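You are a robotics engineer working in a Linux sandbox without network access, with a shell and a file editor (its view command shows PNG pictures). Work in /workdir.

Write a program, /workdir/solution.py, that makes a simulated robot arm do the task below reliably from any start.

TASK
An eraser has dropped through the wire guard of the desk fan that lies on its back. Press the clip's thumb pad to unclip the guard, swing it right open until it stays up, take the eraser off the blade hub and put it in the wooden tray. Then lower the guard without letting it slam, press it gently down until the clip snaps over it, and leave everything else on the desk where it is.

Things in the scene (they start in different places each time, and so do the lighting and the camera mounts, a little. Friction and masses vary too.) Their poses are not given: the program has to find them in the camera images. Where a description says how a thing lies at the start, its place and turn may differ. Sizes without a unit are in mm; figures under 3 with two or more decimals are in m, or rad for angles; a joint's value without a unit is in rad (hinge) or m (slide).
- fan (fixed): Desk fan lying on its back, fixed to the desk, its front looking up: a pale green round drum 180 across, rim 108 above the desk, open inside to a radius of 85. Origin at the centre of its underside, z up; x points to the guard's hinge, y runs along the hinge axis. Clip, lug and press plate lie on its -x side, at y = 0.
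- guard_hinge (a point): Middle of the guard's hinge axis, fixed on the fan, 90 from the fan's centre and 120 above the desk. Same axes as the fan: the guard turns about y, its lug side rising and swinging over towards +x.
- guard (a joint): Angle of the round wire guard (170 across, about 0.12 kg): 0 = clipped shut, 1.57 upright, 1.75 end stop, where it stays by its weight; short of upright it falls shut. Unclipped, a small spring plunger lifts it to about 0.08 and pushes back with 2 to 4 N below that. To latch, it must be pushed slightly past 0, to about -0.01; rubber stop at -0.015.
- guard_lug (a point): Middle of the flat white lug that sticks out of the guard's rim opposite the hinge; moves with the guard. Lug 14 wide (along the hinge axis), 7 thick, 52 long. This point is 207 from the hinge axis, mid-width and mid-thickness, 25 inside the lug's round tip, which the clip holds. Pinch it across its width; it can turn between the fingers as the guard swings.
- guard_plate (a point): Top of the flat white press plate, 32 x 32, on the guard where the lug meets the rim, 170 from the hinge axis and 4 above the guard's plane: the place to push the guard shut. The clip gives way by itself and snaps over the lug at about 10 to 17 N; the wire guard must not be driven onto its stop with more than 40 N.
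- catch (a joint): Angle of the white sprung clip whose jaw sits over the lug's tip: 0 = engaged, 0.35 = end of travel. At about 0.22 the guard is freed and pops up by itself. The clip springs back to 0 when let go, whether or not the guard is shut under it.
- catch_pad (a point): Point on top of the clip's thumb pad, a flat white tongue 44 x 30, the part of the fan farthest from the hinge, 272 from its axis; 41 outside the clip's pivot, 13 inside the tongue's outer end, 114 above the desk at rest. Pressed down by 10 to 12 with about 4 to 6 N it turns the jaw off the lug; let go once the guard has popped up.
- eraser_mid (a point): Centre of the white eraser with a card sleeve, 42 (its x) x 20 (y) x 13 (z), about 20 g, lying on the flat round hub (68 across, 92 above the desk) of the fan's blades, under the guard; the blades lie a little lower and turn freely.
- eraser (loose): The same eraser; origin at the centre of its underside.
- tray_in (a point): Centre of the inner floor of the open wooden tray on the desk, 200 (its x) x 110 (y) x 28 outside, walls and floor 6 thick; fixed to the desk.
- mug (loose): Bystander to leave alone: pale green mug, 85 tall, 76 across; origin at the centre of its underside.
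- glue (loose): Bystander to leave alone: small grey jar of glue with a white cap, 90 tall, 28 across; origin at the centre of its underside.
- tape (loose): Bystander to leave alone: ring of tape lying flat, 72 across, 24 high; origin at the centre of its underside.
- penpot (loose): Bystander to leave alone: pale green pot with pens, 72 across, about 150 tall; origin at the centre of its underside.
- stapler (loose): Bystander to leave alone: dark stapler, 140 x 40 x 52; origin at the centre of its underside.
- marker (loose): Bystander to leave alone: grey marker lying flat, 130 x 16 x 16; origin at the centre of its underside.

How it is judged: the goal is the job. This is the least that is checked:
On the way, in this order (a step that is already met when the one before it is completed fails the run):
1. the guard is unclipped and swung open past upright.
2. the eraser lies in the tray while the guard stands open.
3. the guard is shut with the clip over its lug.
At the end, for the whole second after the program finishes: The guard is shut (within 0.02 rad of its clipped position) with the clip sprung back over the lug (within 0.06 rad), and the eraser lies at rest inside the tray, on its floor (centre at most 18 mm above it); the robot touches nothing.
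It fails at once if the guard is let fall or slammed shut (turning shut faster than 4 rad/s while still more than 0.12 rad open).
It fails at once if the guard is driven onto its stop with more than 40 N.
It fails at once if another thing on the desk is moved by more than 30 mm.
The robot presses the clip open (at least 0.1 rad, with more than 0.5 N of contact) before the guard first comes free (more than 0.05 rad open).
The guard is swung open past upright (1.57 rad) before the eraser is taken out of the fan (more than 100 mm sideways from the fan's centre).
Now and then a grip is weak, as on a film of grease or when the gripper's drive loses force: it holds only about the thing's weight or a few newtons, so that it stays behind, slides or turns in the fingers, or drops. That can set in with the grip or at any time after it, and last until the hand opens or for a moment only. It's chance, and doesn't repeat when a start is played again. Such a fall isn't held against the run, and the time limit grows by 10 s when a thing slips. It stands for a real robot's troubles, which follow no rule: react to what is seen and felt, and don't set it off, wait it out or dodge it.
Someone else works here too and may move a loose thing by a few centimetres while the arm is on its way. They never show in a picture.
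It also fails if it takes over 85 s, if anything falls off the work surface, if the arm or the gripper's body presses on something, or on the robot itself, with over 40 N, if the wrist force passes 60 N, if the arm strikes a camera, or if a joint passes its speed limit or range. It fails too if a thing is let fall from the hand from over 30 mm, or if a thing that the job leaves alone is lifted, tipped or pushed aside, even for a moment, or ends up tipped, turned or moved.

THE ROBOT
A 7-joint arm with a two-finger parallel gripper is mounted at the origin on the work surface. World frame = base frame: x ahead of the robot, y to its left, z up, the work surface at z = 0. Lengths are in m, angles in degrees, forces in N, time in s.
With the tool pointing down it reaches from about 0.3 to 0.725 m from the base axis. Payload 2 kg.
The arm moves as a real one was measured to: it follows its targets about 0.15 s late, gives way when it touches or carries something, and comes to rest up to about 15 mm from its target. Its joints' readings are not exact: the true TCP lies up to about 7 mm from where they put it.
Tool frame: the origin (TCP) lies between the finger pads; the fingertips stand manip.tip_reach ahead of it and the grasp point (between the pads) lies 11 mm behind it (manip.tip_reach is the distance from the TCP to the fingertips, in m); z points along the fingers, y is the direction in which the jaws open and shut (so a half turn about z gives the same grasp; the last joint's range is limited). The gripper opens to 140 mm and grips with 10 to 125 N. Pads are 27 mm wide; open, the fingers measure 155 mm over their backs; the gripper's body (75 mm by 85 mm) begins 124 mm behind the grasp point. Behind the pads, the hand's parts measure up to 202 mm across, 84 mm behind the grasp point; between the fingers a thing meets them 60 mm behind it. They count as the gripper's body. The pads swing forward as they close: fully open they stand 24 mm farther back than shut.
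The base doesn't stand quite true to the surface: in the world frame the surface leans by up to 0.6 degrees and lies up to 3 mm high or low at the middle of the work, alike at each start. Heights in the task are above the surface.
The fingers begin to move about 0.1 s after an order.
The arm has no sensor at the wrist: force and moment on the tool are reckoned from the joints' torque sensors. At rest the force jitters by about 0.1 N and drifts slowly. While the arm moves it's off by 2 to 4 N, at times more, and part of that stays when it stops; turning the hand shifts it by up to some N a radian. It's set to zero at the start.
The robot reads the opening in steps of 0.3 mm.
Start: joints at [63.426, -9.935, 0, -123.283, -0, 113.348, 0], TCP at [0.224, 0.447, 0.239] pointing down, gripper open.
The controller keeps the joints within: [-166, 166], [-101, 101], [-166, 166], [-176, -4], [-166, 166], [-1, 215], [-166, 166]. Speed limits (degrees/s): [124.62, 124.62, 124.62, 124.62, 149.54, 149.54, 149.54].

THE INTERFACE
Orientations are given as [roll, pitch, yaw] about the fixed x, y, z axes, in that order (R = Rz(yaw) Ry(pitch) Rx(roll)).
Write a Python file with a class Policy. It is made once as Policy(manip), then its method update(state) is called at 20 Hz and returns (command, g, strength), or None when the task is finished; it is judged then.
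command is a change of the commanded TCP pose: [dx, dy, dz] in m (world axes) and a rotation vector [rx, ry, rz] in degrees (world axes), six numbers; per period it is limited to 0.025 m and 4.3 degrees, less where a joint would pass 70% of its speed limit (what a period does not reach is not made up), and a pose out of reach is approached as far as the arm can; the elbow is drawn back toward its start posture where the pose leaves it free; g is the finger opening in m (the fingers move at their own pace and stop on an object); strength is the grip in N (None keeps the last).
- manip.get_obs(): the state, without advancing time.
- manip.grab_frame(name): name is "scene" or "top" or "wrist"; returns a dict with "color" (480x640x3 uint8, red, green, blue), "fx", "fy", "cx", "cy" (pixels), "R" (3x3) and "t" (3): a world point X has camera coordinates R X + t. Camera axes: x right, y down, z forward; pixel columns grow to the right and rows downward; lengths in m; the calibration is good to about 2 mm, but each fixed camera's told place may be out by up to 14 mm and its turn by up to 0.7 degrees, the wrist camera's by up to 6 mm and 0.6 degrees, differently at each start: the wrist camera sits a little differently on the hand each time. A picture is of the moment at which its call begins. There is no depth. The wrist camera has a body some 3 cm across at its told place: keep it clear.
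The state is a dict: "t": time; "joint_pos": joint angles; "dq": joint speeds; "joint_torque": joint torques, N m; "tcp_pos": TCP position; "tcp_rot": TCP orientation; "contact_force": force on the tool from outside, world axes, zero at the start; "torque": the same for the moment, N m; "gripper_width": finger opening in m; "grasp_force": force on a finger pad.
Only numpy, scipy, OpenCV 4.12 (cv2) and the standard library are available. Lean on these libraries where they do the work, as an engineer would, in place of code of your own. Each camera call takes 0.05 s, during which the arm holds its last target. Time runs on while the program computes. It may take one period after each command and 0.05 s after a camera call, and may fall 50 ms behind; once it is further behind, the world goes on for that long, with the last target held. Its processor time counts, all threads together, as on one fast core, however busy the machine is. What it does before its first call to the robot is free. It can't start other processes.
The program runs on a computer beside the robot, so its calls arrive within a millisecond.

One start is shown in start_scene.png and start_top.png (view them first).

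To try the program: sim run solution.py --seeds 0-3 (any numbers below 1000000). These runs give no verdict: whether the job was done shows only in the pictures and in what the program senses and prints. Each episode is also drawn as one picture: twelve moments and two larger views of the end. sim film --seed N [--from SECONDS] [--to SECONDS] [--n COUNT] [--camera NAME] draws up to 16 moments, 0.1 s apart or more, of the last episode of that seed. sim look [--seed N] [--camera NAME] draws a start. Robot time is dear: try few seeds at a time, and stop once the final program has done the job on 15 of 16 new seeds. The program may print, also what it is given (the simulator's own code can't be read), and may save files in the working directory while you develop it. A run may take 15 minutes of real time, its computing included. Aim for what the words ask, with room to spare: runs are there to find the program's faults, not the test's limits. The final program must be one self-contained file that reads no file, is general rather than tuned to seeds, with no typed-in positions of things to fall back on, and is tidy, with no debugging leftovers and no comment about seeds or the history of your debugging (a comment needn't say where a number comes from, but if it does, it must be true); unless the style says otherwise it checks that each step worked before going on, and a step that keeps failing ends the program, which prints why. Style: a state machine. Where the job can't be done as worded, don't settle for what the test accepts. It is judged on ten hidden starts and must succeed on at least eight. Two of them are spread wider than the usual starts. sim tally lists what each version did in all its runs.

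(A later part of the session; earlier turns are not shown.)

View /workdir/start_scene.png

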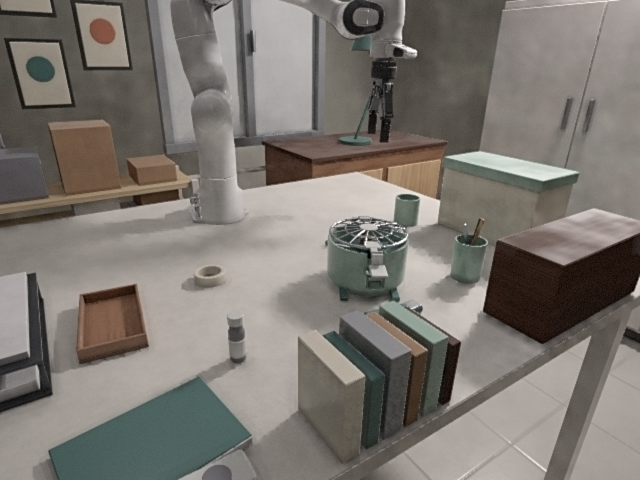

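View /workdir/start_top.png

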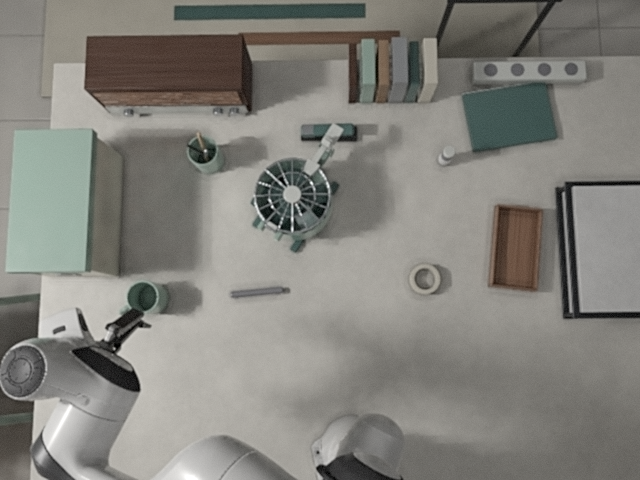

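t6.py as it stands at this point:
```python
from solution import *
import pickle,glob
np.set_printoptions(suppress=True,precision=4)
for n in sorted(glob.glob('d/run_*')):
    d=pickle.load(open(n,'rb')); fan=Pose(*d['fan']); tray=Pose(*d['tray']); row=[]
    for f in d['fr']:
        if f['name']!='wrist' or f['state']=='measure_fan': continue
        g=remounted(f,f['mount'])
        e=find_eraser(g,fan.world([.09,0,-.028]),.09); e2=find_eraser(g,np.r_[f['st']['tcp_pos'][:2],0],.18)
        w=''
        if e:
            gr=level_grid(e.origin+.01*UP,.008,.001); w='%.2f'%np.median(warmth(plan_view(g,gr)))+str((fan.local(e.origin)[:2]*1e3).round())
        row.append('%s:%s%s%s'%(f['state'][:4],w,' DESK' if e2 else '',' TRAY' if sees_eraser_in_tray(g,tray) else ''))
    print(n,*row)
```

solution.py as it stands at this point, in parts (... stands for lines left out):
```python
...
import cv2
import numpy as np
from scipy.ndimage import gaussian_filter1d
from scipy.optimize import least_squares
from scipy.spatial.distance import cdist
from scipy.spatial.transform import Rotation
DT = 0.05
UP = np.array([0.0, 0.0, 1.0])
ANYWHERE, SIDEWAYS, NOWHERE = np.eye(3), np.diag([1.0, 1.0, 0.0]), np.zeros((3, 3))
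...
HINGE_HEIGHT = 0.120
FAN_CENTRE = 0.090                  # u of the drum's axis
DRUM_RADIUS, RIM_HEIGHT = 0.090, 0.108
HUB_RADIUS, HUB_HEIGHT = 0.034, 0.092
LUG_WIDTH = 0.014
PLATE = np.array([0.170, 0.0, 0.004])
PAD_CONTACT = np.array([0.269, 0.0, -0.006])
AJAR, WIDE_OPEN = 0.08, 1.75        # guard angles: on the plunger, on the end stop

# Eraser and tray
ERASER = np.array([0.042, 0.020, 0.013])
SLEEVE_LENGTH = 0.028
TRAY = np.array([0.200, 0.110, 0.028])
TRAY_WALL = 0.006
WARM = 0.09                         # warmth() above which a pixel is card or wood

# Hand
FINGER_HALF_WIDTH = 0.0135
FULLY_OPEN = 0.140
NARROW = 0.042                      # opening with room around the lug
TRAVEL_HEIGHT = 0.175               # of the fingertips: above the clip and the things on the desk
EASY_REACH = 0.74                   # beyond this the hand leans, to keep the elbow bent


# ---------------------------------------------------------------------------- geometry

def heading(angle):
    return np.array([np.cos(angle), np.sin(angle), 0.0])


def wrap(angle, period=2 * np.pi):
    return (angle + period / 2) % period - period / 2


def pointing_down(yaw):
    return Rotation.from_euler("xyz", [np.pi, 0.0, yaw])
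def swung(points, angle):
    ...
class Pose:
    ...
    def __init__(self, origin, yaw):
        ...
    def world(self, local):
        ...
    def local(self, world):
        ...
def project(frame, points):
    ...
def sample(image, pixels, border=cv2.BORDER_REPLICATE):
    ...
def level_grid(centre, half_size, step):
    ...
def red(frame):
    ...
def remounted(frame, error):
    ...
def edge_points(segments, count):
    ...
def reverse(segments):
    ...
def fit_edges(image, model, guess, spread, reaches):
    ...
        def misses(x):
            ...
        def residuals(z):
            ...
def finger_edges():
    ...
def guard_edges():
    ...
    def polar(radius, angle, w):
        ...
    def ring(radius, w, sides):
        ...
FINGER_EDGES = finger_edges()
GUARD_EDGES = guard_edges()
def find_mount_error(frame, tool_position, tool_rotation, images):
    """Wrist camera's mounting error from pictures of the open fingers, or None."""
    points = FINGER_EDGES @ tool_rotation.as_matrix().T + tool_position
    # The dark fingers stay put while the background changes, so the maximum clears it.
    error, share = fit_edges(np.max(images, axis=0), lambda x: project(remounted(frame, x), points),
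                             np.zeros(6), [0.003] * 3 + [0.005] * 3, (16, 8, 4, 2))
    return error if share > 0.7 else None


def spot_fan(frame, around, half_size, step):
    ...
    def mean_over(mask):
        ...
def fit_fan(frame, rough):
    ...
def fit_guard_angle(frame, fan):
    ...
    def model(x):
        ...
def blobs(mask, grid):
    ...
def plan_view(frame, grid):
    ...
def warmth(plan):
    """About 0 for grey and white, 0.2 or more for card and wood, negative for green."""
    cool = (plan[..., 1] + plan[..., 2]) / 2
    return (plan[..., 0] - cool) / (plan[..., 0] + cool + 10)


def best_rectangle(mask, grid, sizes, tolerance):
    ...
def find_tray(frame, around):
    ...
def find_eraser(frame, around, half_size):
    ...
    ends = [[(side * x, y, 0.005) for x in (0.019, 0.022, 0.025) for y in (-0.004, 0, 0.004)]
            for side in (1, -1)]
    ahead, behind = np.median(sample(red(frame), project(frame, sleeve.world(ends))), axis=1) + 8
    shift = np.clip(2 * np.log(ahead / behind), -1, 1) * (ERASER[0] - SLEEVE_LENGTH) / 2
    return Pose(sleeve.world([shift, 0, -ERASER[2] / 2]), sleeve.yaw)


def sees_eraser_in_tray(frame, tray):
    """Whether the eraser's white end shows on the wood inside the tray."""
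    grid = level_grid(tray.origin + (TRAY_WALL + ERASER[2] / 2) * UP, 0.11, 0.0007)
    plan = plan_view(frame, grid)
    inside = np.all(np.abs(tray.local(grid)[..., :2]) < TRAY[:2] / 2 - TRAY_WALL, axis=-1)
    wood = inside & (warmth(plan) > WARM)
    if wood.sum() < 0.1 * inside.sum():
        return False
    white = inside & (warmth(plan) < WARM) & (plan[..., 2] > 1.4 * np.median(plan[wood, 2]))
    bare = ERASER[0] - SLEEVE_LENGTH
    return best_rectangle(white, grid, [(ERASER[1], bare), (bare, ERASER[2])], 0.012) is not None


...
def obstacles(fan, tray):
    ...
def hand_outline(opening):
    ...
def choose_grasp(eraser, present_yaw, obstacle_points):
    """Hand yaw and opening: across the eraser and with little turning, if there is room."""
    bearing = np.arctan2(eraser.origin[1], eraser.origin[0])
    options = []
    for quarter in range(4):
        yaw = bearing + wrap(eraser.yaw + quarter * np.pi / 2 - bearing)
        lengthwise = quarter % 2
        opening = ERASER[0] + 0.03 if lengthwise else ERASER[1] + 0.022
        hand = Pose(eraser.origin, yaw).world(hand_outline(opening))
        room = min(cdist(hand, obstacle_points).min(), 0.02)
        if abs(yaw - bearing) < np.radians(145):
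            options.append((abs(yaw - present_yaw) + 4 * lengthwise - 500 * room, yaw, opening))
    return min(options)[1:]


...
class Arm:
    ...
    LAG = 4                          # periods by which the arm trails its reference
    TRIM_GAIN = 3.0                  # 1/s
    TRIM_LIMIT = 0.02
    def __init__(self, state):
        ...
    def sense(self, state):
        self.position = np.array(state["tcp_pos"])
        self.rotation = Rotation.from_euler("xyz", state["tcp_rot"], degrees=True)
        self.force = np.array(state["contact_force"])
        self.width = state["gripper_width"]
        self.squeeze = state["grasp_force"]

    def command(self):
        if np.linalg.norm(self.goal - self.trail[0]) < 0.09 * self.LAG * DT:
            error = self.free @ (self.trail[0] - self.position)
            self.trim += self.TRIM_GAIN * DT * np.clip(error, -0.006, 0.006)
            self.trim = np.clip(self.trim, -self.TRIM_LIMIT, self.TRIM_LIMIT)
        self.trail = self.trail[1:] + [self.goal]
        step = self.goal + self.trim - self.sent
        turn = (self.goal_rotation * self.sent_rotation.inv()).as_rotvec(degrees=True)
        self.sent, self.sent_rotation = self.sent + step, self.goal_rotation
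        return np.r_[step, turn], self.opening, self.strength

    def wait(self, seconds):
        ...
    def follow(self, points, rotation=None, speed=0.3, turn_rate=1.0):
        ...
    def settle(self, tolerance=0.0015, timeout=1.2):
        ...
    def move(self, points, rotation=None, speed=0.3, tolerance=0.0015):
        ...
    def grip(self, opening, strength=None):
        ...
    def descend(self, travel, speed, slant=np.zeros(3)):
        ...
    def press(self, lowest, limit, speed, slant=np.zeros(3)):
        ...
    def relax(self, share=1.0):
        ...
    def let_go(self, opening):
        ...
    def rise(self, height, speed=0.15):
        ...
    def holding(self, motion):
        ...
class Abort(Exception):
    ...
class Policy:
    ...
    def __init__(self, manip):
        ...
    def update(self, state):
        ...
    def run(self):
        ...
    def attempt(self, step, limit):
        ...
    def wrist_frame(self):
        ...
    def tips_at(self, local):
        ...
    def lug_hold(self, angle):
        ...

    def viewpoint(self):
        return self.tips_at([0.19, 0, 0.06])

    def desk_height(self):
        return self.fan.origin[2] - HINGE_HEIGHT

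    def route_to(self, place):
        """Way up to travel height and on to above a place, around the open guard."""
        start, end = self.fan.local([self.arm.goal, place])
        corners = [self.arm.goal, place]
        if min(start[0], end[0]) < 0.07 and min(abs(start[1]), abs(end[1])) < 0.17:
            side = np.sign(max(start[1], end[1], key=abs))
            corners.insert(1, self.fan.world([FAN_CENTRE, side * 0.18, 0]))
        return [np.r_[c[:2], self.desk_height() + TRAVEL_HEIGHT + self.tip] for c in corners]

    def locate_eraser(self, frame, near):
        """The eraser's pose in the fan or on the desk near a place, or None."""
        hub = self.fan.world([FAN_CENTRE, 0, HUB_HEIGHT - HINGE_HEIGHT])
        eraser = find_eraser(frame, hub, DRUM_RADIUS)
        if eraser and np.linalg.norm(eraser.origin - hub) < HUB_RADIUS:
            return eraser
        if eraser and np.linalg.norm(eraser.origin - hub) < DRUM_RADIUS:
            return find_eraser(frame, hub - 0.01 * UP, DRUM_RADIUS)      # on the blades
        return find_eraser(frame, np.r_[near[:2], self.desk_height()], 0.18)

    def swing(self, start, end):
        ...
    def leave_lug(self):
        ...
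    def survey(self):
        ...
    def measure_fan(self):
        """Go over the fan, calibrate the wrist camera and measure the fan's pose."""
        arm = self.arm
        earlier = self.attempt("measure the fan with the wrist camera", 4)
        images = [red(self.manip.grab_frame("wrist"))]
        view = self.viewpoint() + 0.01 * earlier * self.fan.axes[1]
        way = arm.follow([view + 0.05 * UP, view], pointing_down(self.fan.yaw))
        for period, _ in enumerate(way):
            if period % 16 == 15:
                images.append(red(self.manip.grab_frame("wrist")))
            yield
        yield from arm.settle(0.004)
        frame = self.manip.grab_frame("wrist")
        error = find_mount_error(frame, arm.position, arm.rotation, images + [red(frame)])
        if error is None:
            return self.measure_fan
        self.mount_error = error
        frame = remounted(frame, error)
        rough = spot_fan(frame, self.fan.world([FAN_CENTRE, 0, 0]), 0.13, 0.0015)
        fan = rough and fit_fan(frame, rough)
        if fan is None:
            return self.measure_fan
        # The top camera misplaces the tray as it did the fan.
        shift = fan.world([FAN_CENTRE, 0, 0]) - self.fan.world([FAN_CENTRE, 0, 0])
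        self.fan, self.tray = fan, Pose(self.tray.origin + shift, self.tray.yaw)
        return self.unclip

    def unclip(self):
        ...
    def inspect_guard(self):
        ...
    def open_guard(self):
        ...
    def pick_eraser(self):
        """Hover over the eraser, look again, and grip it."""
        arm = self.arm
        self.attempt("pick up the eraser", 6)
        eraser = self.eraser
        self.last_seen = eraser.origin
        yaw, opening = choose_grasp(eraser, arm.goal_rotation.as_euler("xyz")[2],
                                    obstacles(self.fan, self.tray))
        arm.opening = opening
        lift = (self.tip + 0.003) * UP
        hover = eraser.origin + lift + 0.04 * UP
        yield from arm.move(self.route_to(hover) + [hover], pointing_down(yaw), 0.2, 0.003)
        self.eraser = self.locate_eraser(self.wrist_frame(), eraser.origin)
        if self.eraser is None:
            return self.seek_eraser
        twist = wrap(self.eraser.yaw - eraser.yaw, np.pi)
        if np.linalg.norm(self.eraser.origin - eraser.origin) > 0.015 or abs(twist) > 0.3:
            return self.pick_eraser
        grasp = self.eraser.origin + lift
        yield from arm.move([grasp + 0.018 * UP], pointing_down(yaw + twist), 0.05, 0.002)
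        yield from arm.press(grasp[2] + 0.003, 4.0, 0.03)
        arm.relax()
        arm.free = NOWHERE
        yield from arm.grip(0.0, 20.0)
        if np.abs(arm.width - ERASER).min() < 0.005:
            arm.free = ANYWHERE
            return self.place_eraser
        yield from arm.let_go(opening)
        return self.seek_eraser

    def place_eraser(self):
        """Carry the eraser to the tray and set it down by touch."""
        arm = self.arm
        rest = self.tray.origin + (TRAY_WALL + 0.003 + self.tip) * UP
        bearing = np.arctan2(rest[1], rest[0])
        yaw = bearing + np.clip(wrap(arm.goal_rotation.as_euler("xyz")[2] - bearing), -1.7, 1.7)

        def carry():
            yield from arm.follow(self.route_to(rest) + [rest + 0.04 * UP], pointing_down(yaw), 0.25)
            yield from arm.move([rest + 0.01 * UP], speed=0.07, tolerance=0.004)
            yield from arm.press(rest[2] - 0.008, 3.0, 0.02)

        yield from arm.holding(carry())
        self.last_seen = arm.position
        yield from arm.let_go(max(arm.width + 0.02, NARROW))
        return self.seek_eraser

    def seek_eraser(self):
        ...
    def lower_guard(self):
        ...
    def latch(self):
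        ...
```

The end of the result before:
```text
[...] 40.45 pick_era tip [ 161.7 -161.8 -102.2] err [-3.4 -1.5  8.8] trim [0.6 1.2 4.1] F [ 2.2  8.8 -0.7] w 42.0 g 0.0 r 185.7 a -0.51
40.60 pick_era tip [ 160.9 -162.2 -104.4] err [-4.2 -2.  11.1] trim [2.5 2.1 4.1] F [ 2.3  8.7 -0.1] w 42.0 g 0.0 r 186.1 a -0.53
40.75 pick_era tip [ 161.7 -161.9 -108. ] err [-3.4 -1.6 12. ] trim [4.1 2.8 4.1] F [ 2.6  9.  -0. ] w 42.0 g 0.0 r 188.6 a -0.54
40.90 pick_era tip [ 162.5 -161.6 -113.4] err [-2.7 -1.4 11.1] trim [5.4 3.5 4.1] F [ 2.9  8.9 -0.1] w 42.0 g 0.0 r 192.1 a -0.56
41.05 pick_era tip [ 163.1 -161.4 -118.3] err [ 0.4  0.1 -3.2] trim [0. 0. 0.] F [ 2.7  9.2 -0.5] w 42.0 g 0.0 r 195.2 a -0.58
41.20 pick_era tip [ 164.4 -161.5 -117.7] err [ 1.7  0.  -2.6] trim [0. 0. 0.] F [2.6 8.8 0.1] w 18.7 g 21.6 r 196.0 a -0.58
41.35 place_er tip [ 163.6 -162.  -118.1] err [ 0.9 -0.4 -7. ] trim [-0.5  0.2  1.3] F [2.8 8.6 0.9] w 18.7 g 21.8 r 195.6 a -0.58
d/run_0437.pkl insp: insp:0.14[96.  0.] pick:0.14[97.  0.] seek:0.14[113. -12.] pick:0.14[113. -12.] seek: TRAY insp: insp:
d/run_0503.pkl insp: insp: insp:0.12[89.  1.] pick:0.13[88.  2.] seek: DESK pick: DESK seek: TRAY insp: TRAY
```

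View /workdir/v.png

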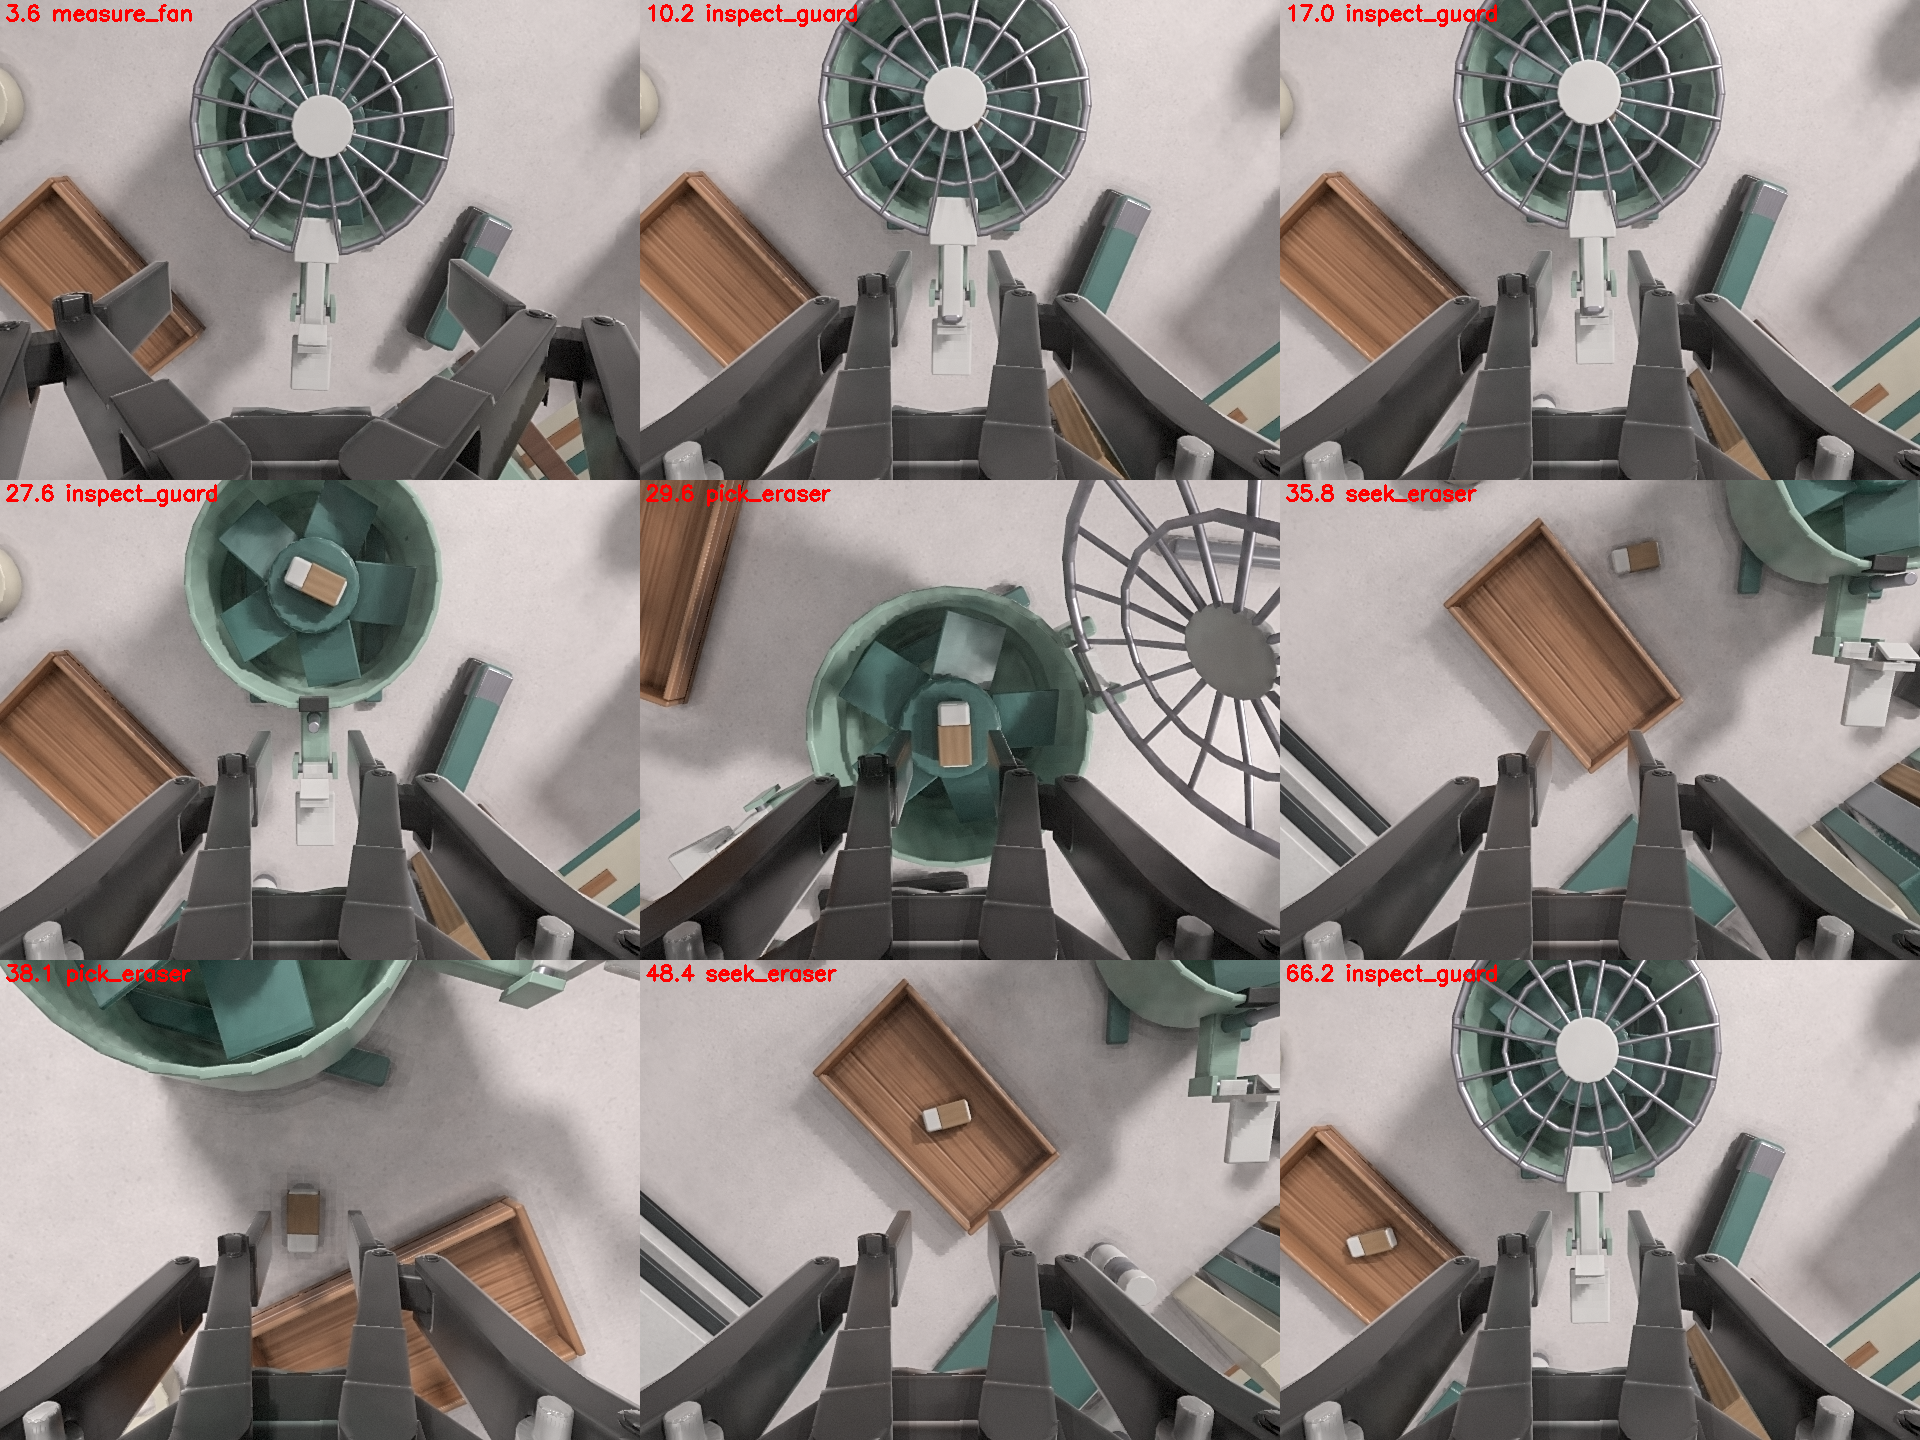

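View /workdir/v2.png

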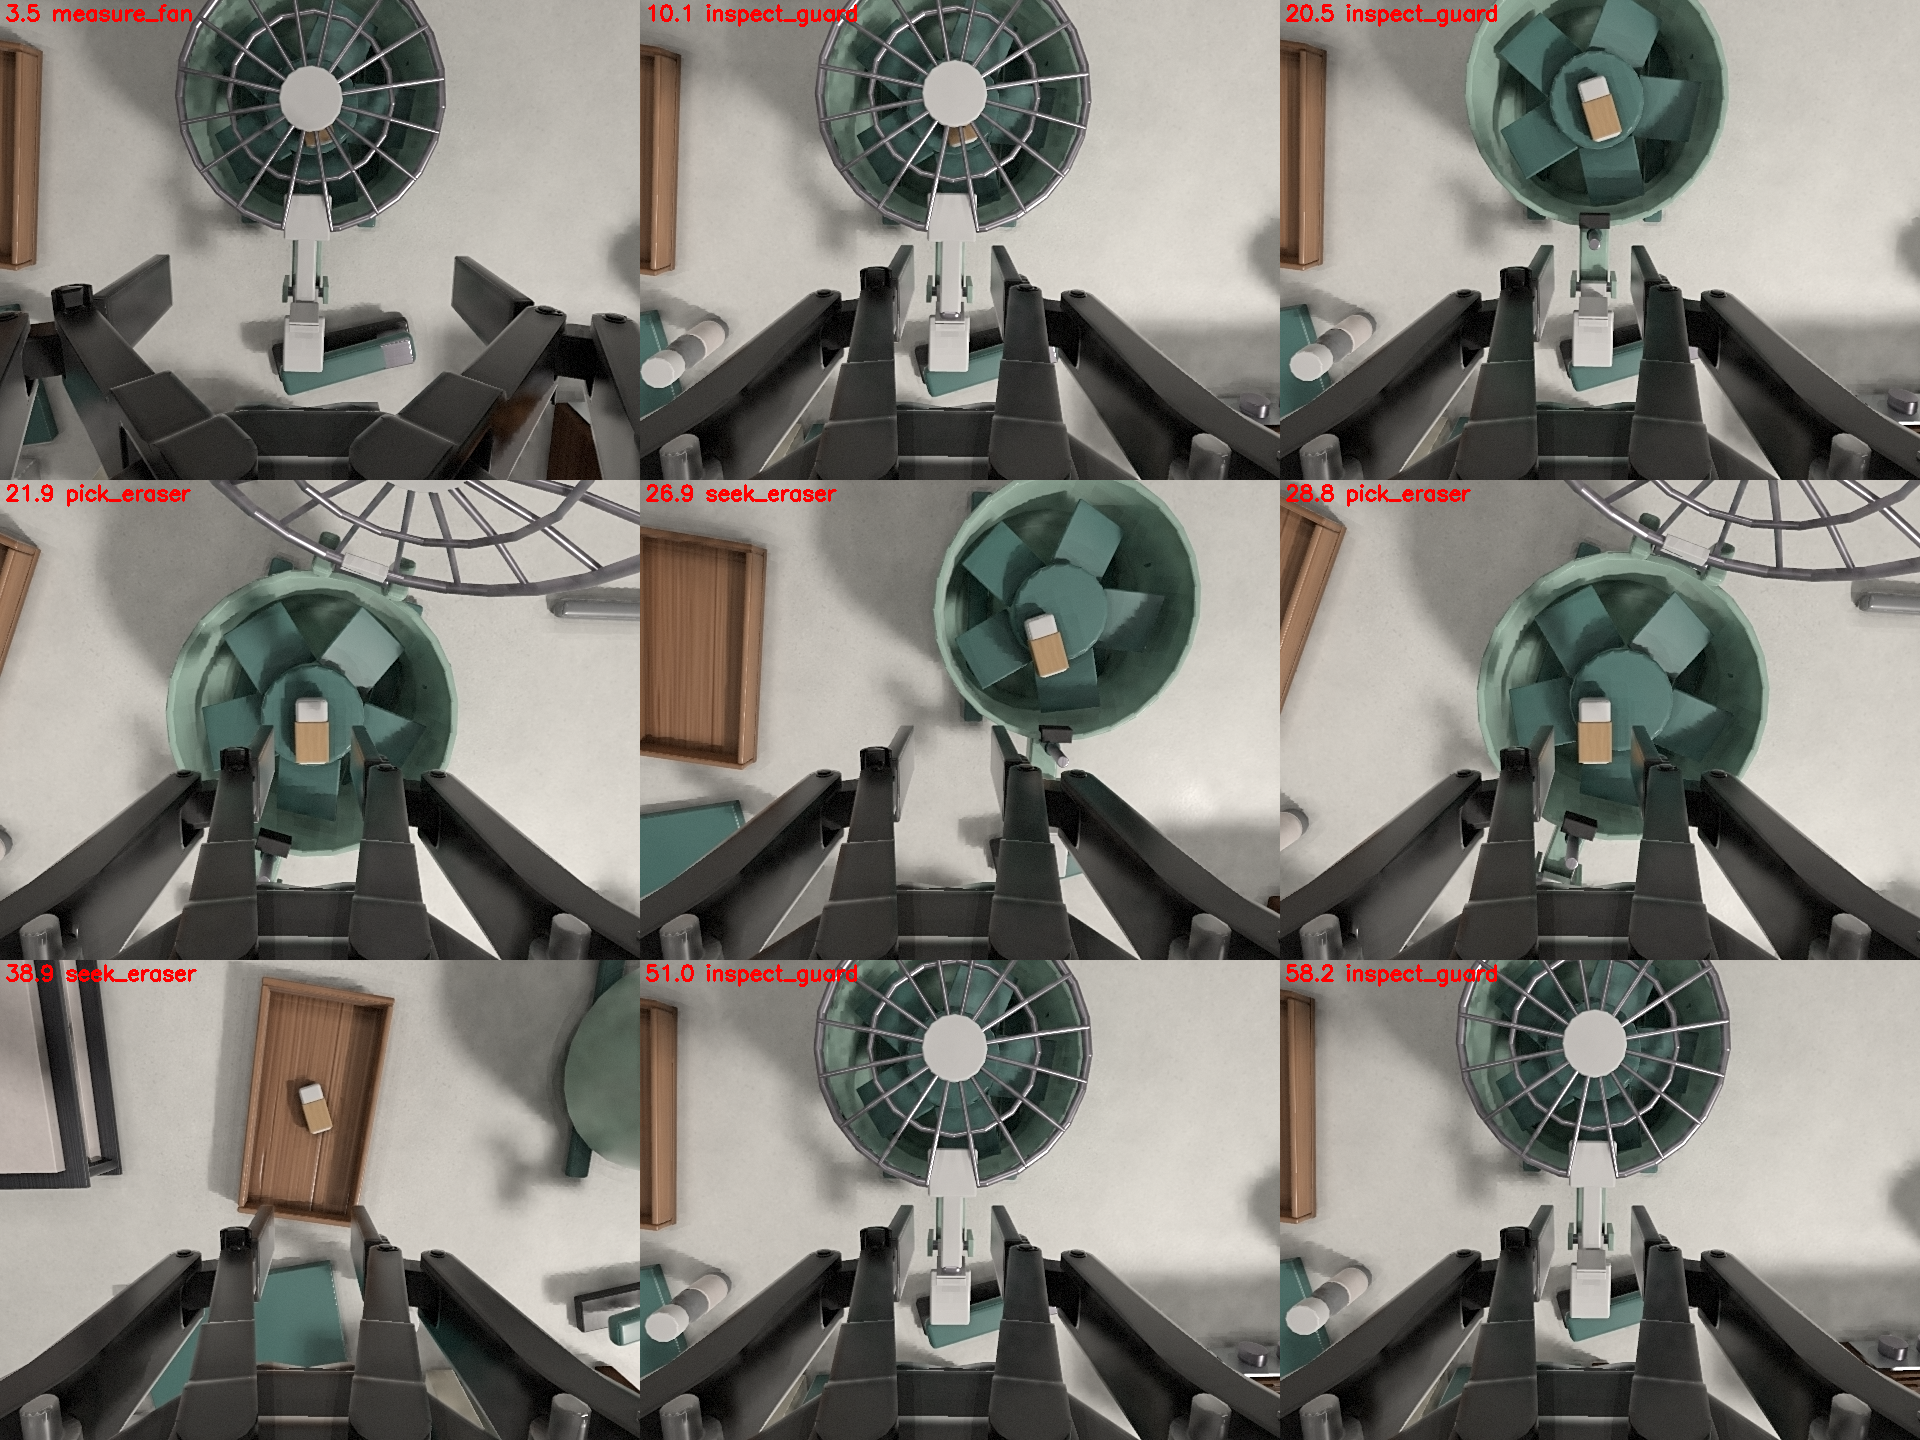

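```bash
cd /workdir; python3 - <<'E'
s=open('solution.py').read()
def rep(a,b):
    global s
    assert a in s,a
    s=s.replace(a,b)
rep("WARM = 0.09 ","WARM = 0.07 ")
rep("0.2 or more for card and wood","0.12 or more for card and wood")
rep('''def sees_eraser_in_tray(''','''def without_tray(frame, tray):
    """The frame with the tray blacked out, since wood and card are alike in colour."""
    half = TRAY[:2] / 2 + 0.004
    corners = [(x * half[0], y * half[1], z) for x in (1, -1) for y in (1, -1) for z in (0, TRAY[2])]
    outline = cv2.convexHull(project(frame, tray.world(corners)).astype(np.int32))
    return dict(frame, color=cv2.fillConvexPoly(frame["color"].copy(), outline, (0, 0, 0)))


def sees_eraser_in_tray(''')
rep("        return find_eraser(frame, np.r_[near[:2], self.desk_height()], 0.18)","        on_desk = np.r_[near[:2], self.desk_height()]\n        return find_eraser(without_tray(frame, self.tray), on_desk, 0.18)")
rep("if abs(yaw - bearing) < np.radians(145):","if abs(yaw - bearing) < np.radians(145) and abs(yaw - present_yaw) < np.radians(170):")
rep("    bearing = np.arctan2(eraser.origin[1], eraser.origin[0])\n","    bearing = bearing_of(eraser.origin)\n")
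rep("def wrap(angle","def bearing_of(point):\n    return np.arctan2(point[1], point[0])\n\n\ndef wrap(angle")
rep("""        bearing = np.arctan2(rest[1], rest[0])
        yaw = bearing + np.clip(wrap(arm.goal_rotation.as_euler("xyz")[2] - bearing), -1.7, 1.7)
""","""        yaw = bearing_of(rest) + np.clip(arm.yaw() - bearing_of(rest), -1.7, 1.7)
""")
rep("""            yield from arm.follow(self.route_to(rest) + [rest + 0.04 * UP], pointing_down(yaw), 0.25)
""","""            yield from arm.follow(self.route_to(rest) + [rest + 0.04 * UP],
                                  self.hand_at(rest, yaw), 0.25)
""")
rep("""        yaw, opening = choose_grasp(eraser, arm.goal_rotation.as_euler("xyz")[2],
                                    obstacles(self.fan, self.tray))
""","""        yaw, opening = choose_grasp(eraser, arm.yaw(), obstacles(self.fan, self.tray))
""")
rep("""        yield from arm.move(self.route_to(hover) + [hover], pointing_down(yaw), 0.2, 0.003)
""","""        yield from arm.move(self.route_to(hover) + [hover], self.hand_at(eraser.origin, yaw),
                            0.2, 0.003)
""")
rep("arm.move([grasp + 0.018 * UP], pointing_down(yaw + twist), 0.05, 0.002)","arm.move([grasp + 0.018 * UP], self.hand_at(eraser.origin, yaw + twist),\n                            0.05, 0.003)")
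rep("    def command(self):","    def yaw(self):\n        return bearing_of(self.goal_rotation.apply([1, 0, 0]))\n\n    def command(self):")
rep('''    def route_to(self, place):''','''    def hand_at(self, place, yaw):
        """Orientation for work at a place: low down, it leans the wrist away from the open guard."""
        if place[2] > self.desk_height() + 0.06:
            return pointing_down(yaw)
        aside = Pose(np.zeros(3), bearing_of(place)).local(self.lug_hold(WIDE_OPEN))[1]
        lean = np.sign(aside) * np.clip((WRIST_ROOM - abs(aside)) / 0.33, 0, 0.2)
        return Rotation.from_rotvec(lean * heading(bearing_of(place))) * pointing_down(yaw)

    def route_to(self, place):''')
rep("EASY_REACH = 0.74 ","WRIST_ROOM = 0.16                   # what the wrist needs to either side of the arm's plane\nEASY_REACH = 0.74 ")
rep("""        images = [red(self.manip.grab_frame("wrist"))]
        view = self.viewpoint() + 0.01 * earlier * self.fan.axes[1]
""","""        images = [red(self.manip.grab_frame("wrist"))]
        view = self.viewpoint() + earlier * (-1) ** earlier * 0.015 * self.fan.axes[1]
""")
rep("""        if error is None:
            return self.measure_fan
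        self.mount_error = error
        frame = remounted(frame, error)
""","""        if error is not None:
            self.mount_error = error
        elif earlier < 2:                # after that, the told camera pose has to do
            return self.measure_fan
        frame = remounted(frame, self.mount_error)
""")
rep("return error if share > 0.7 else None","return error if share > 0.65 else None")
open('solution.py','w').write(s)
E
mkdir -p tp; for s in $(seq 20 99); do p=$(sim look --seed $s --camera top | awk '{print $2}'); mv $p tp/$s.png; done
cat > t7.py <<'E'
from solution import *
import pickle,glob
np.set_printoptions(suppress=True,precision=3)
f=dict(pickle.load(open(sorted(glob.glob('d/start*'))[0],'rb'))['top']); out=[]; rows=[]
for i in range(20,100):
    f['color']=cv2.imread(f'tp/{i}.png')[...,::-1].copy()
    a=spot_fan(f,[.5,0],.45,.003); b=find_tray(f,[.5,0])
    if a is None or b is None: print('FAIL',i,a,b); continue
    im=f['color'].copy(); p=project(f,a.world([[.09,0,.01],[.28,0,0]])).astype(int); cv2.line(im,tuple(p[0]),tuple(p[1]),(255,0,0),2)
    cv2.circle(im,tuple(project(f,b.origin).astype(int)),5,(0,0,255),-1); out.append(cv2.resize(im[90:370,160:580],(210,140),interpolation=cv2.INTER_AREA))
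    lug=a.world([-.04,0,0]); rows.append([i,*a.world([.09,0,0])[:2],np.degrees(a.yaw),*b.origin[:2],np.hypot(*a.world([.27,0,0])[:2]),np.hypot(*lug[:2]),Pose([0,0,0],bearing_of(b.origin)).local(lug)[1]])
r=np.array(rows)
for k,n in enumerate('fx fy yaw tx ty padr lugr aside'.split(),1): print(n,r[:,k].min().round(3),r[r[:,k].argmin(),0],r[:,k].max().round(3),r[r[:,k].argmax(),0])
while len(out)%9: out.append(0*out[0])
cv2.imwrite('v.png',np.vstack([np.hstack(out[k:k+9]) for k in range(0,len(out),9)])[...,::-1])
E
python3 t7.py; python3 t6.py
```

View /workdir/v.png

```text
fx 0.452 44.0 0.608 82.0
fy -0.048 73.0 0.252 76.0
yaw -51.0 47.0 58.5 44.0
tx 0.324 67.0 0.624 54.0
ty -0.409 71.0 -0.17 21.0
padr 0.626 29.0 0.799 76.0
lugr 0.367 75.0 0.513 82.0
aside 0.087 45.0 0.415 41.0
d/run_0173.pkl insp: insp:0.15[84. -3.] pick:0.14[83. -6.] seek: TRAY insp:
d/run_0211.pkl insp: DESK insp:0.14[90.  6.] pick:0.14[90.  3.] seek: TRAY insp:
d/run_0265.pkl insp: insp:0.15[88. -5.] TRAY pick:0.15[89. -5.] seek: TRAY insp: TRAY
d/run_0378.pkl insp: insp:0.15[86. -6.]
d/run_0387.pkl insp: insp:0.13[96. -0.] pick:0.13[96.  1.] seek: TRAY insp:
d/run_0437.pkl insp: insp:0.14[96.  1.] pick:0.14[97.  0.] seek:0.14[113. -12.] pick:0.14[113. -12.] seek: TRAY insp: insp:
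d/run_0503.pkl insp: insp: insp:0.12[89.  1.] pick:0.13[88.  2.] seek: DESK pick: DESK seek: TRAY insp: TRAY
d/run_0686.pkl insp: insp:0.15[93. -0.] find:0.15[93. -0.] pick:0.16[94. -2.] carr: TRAY insp:
```

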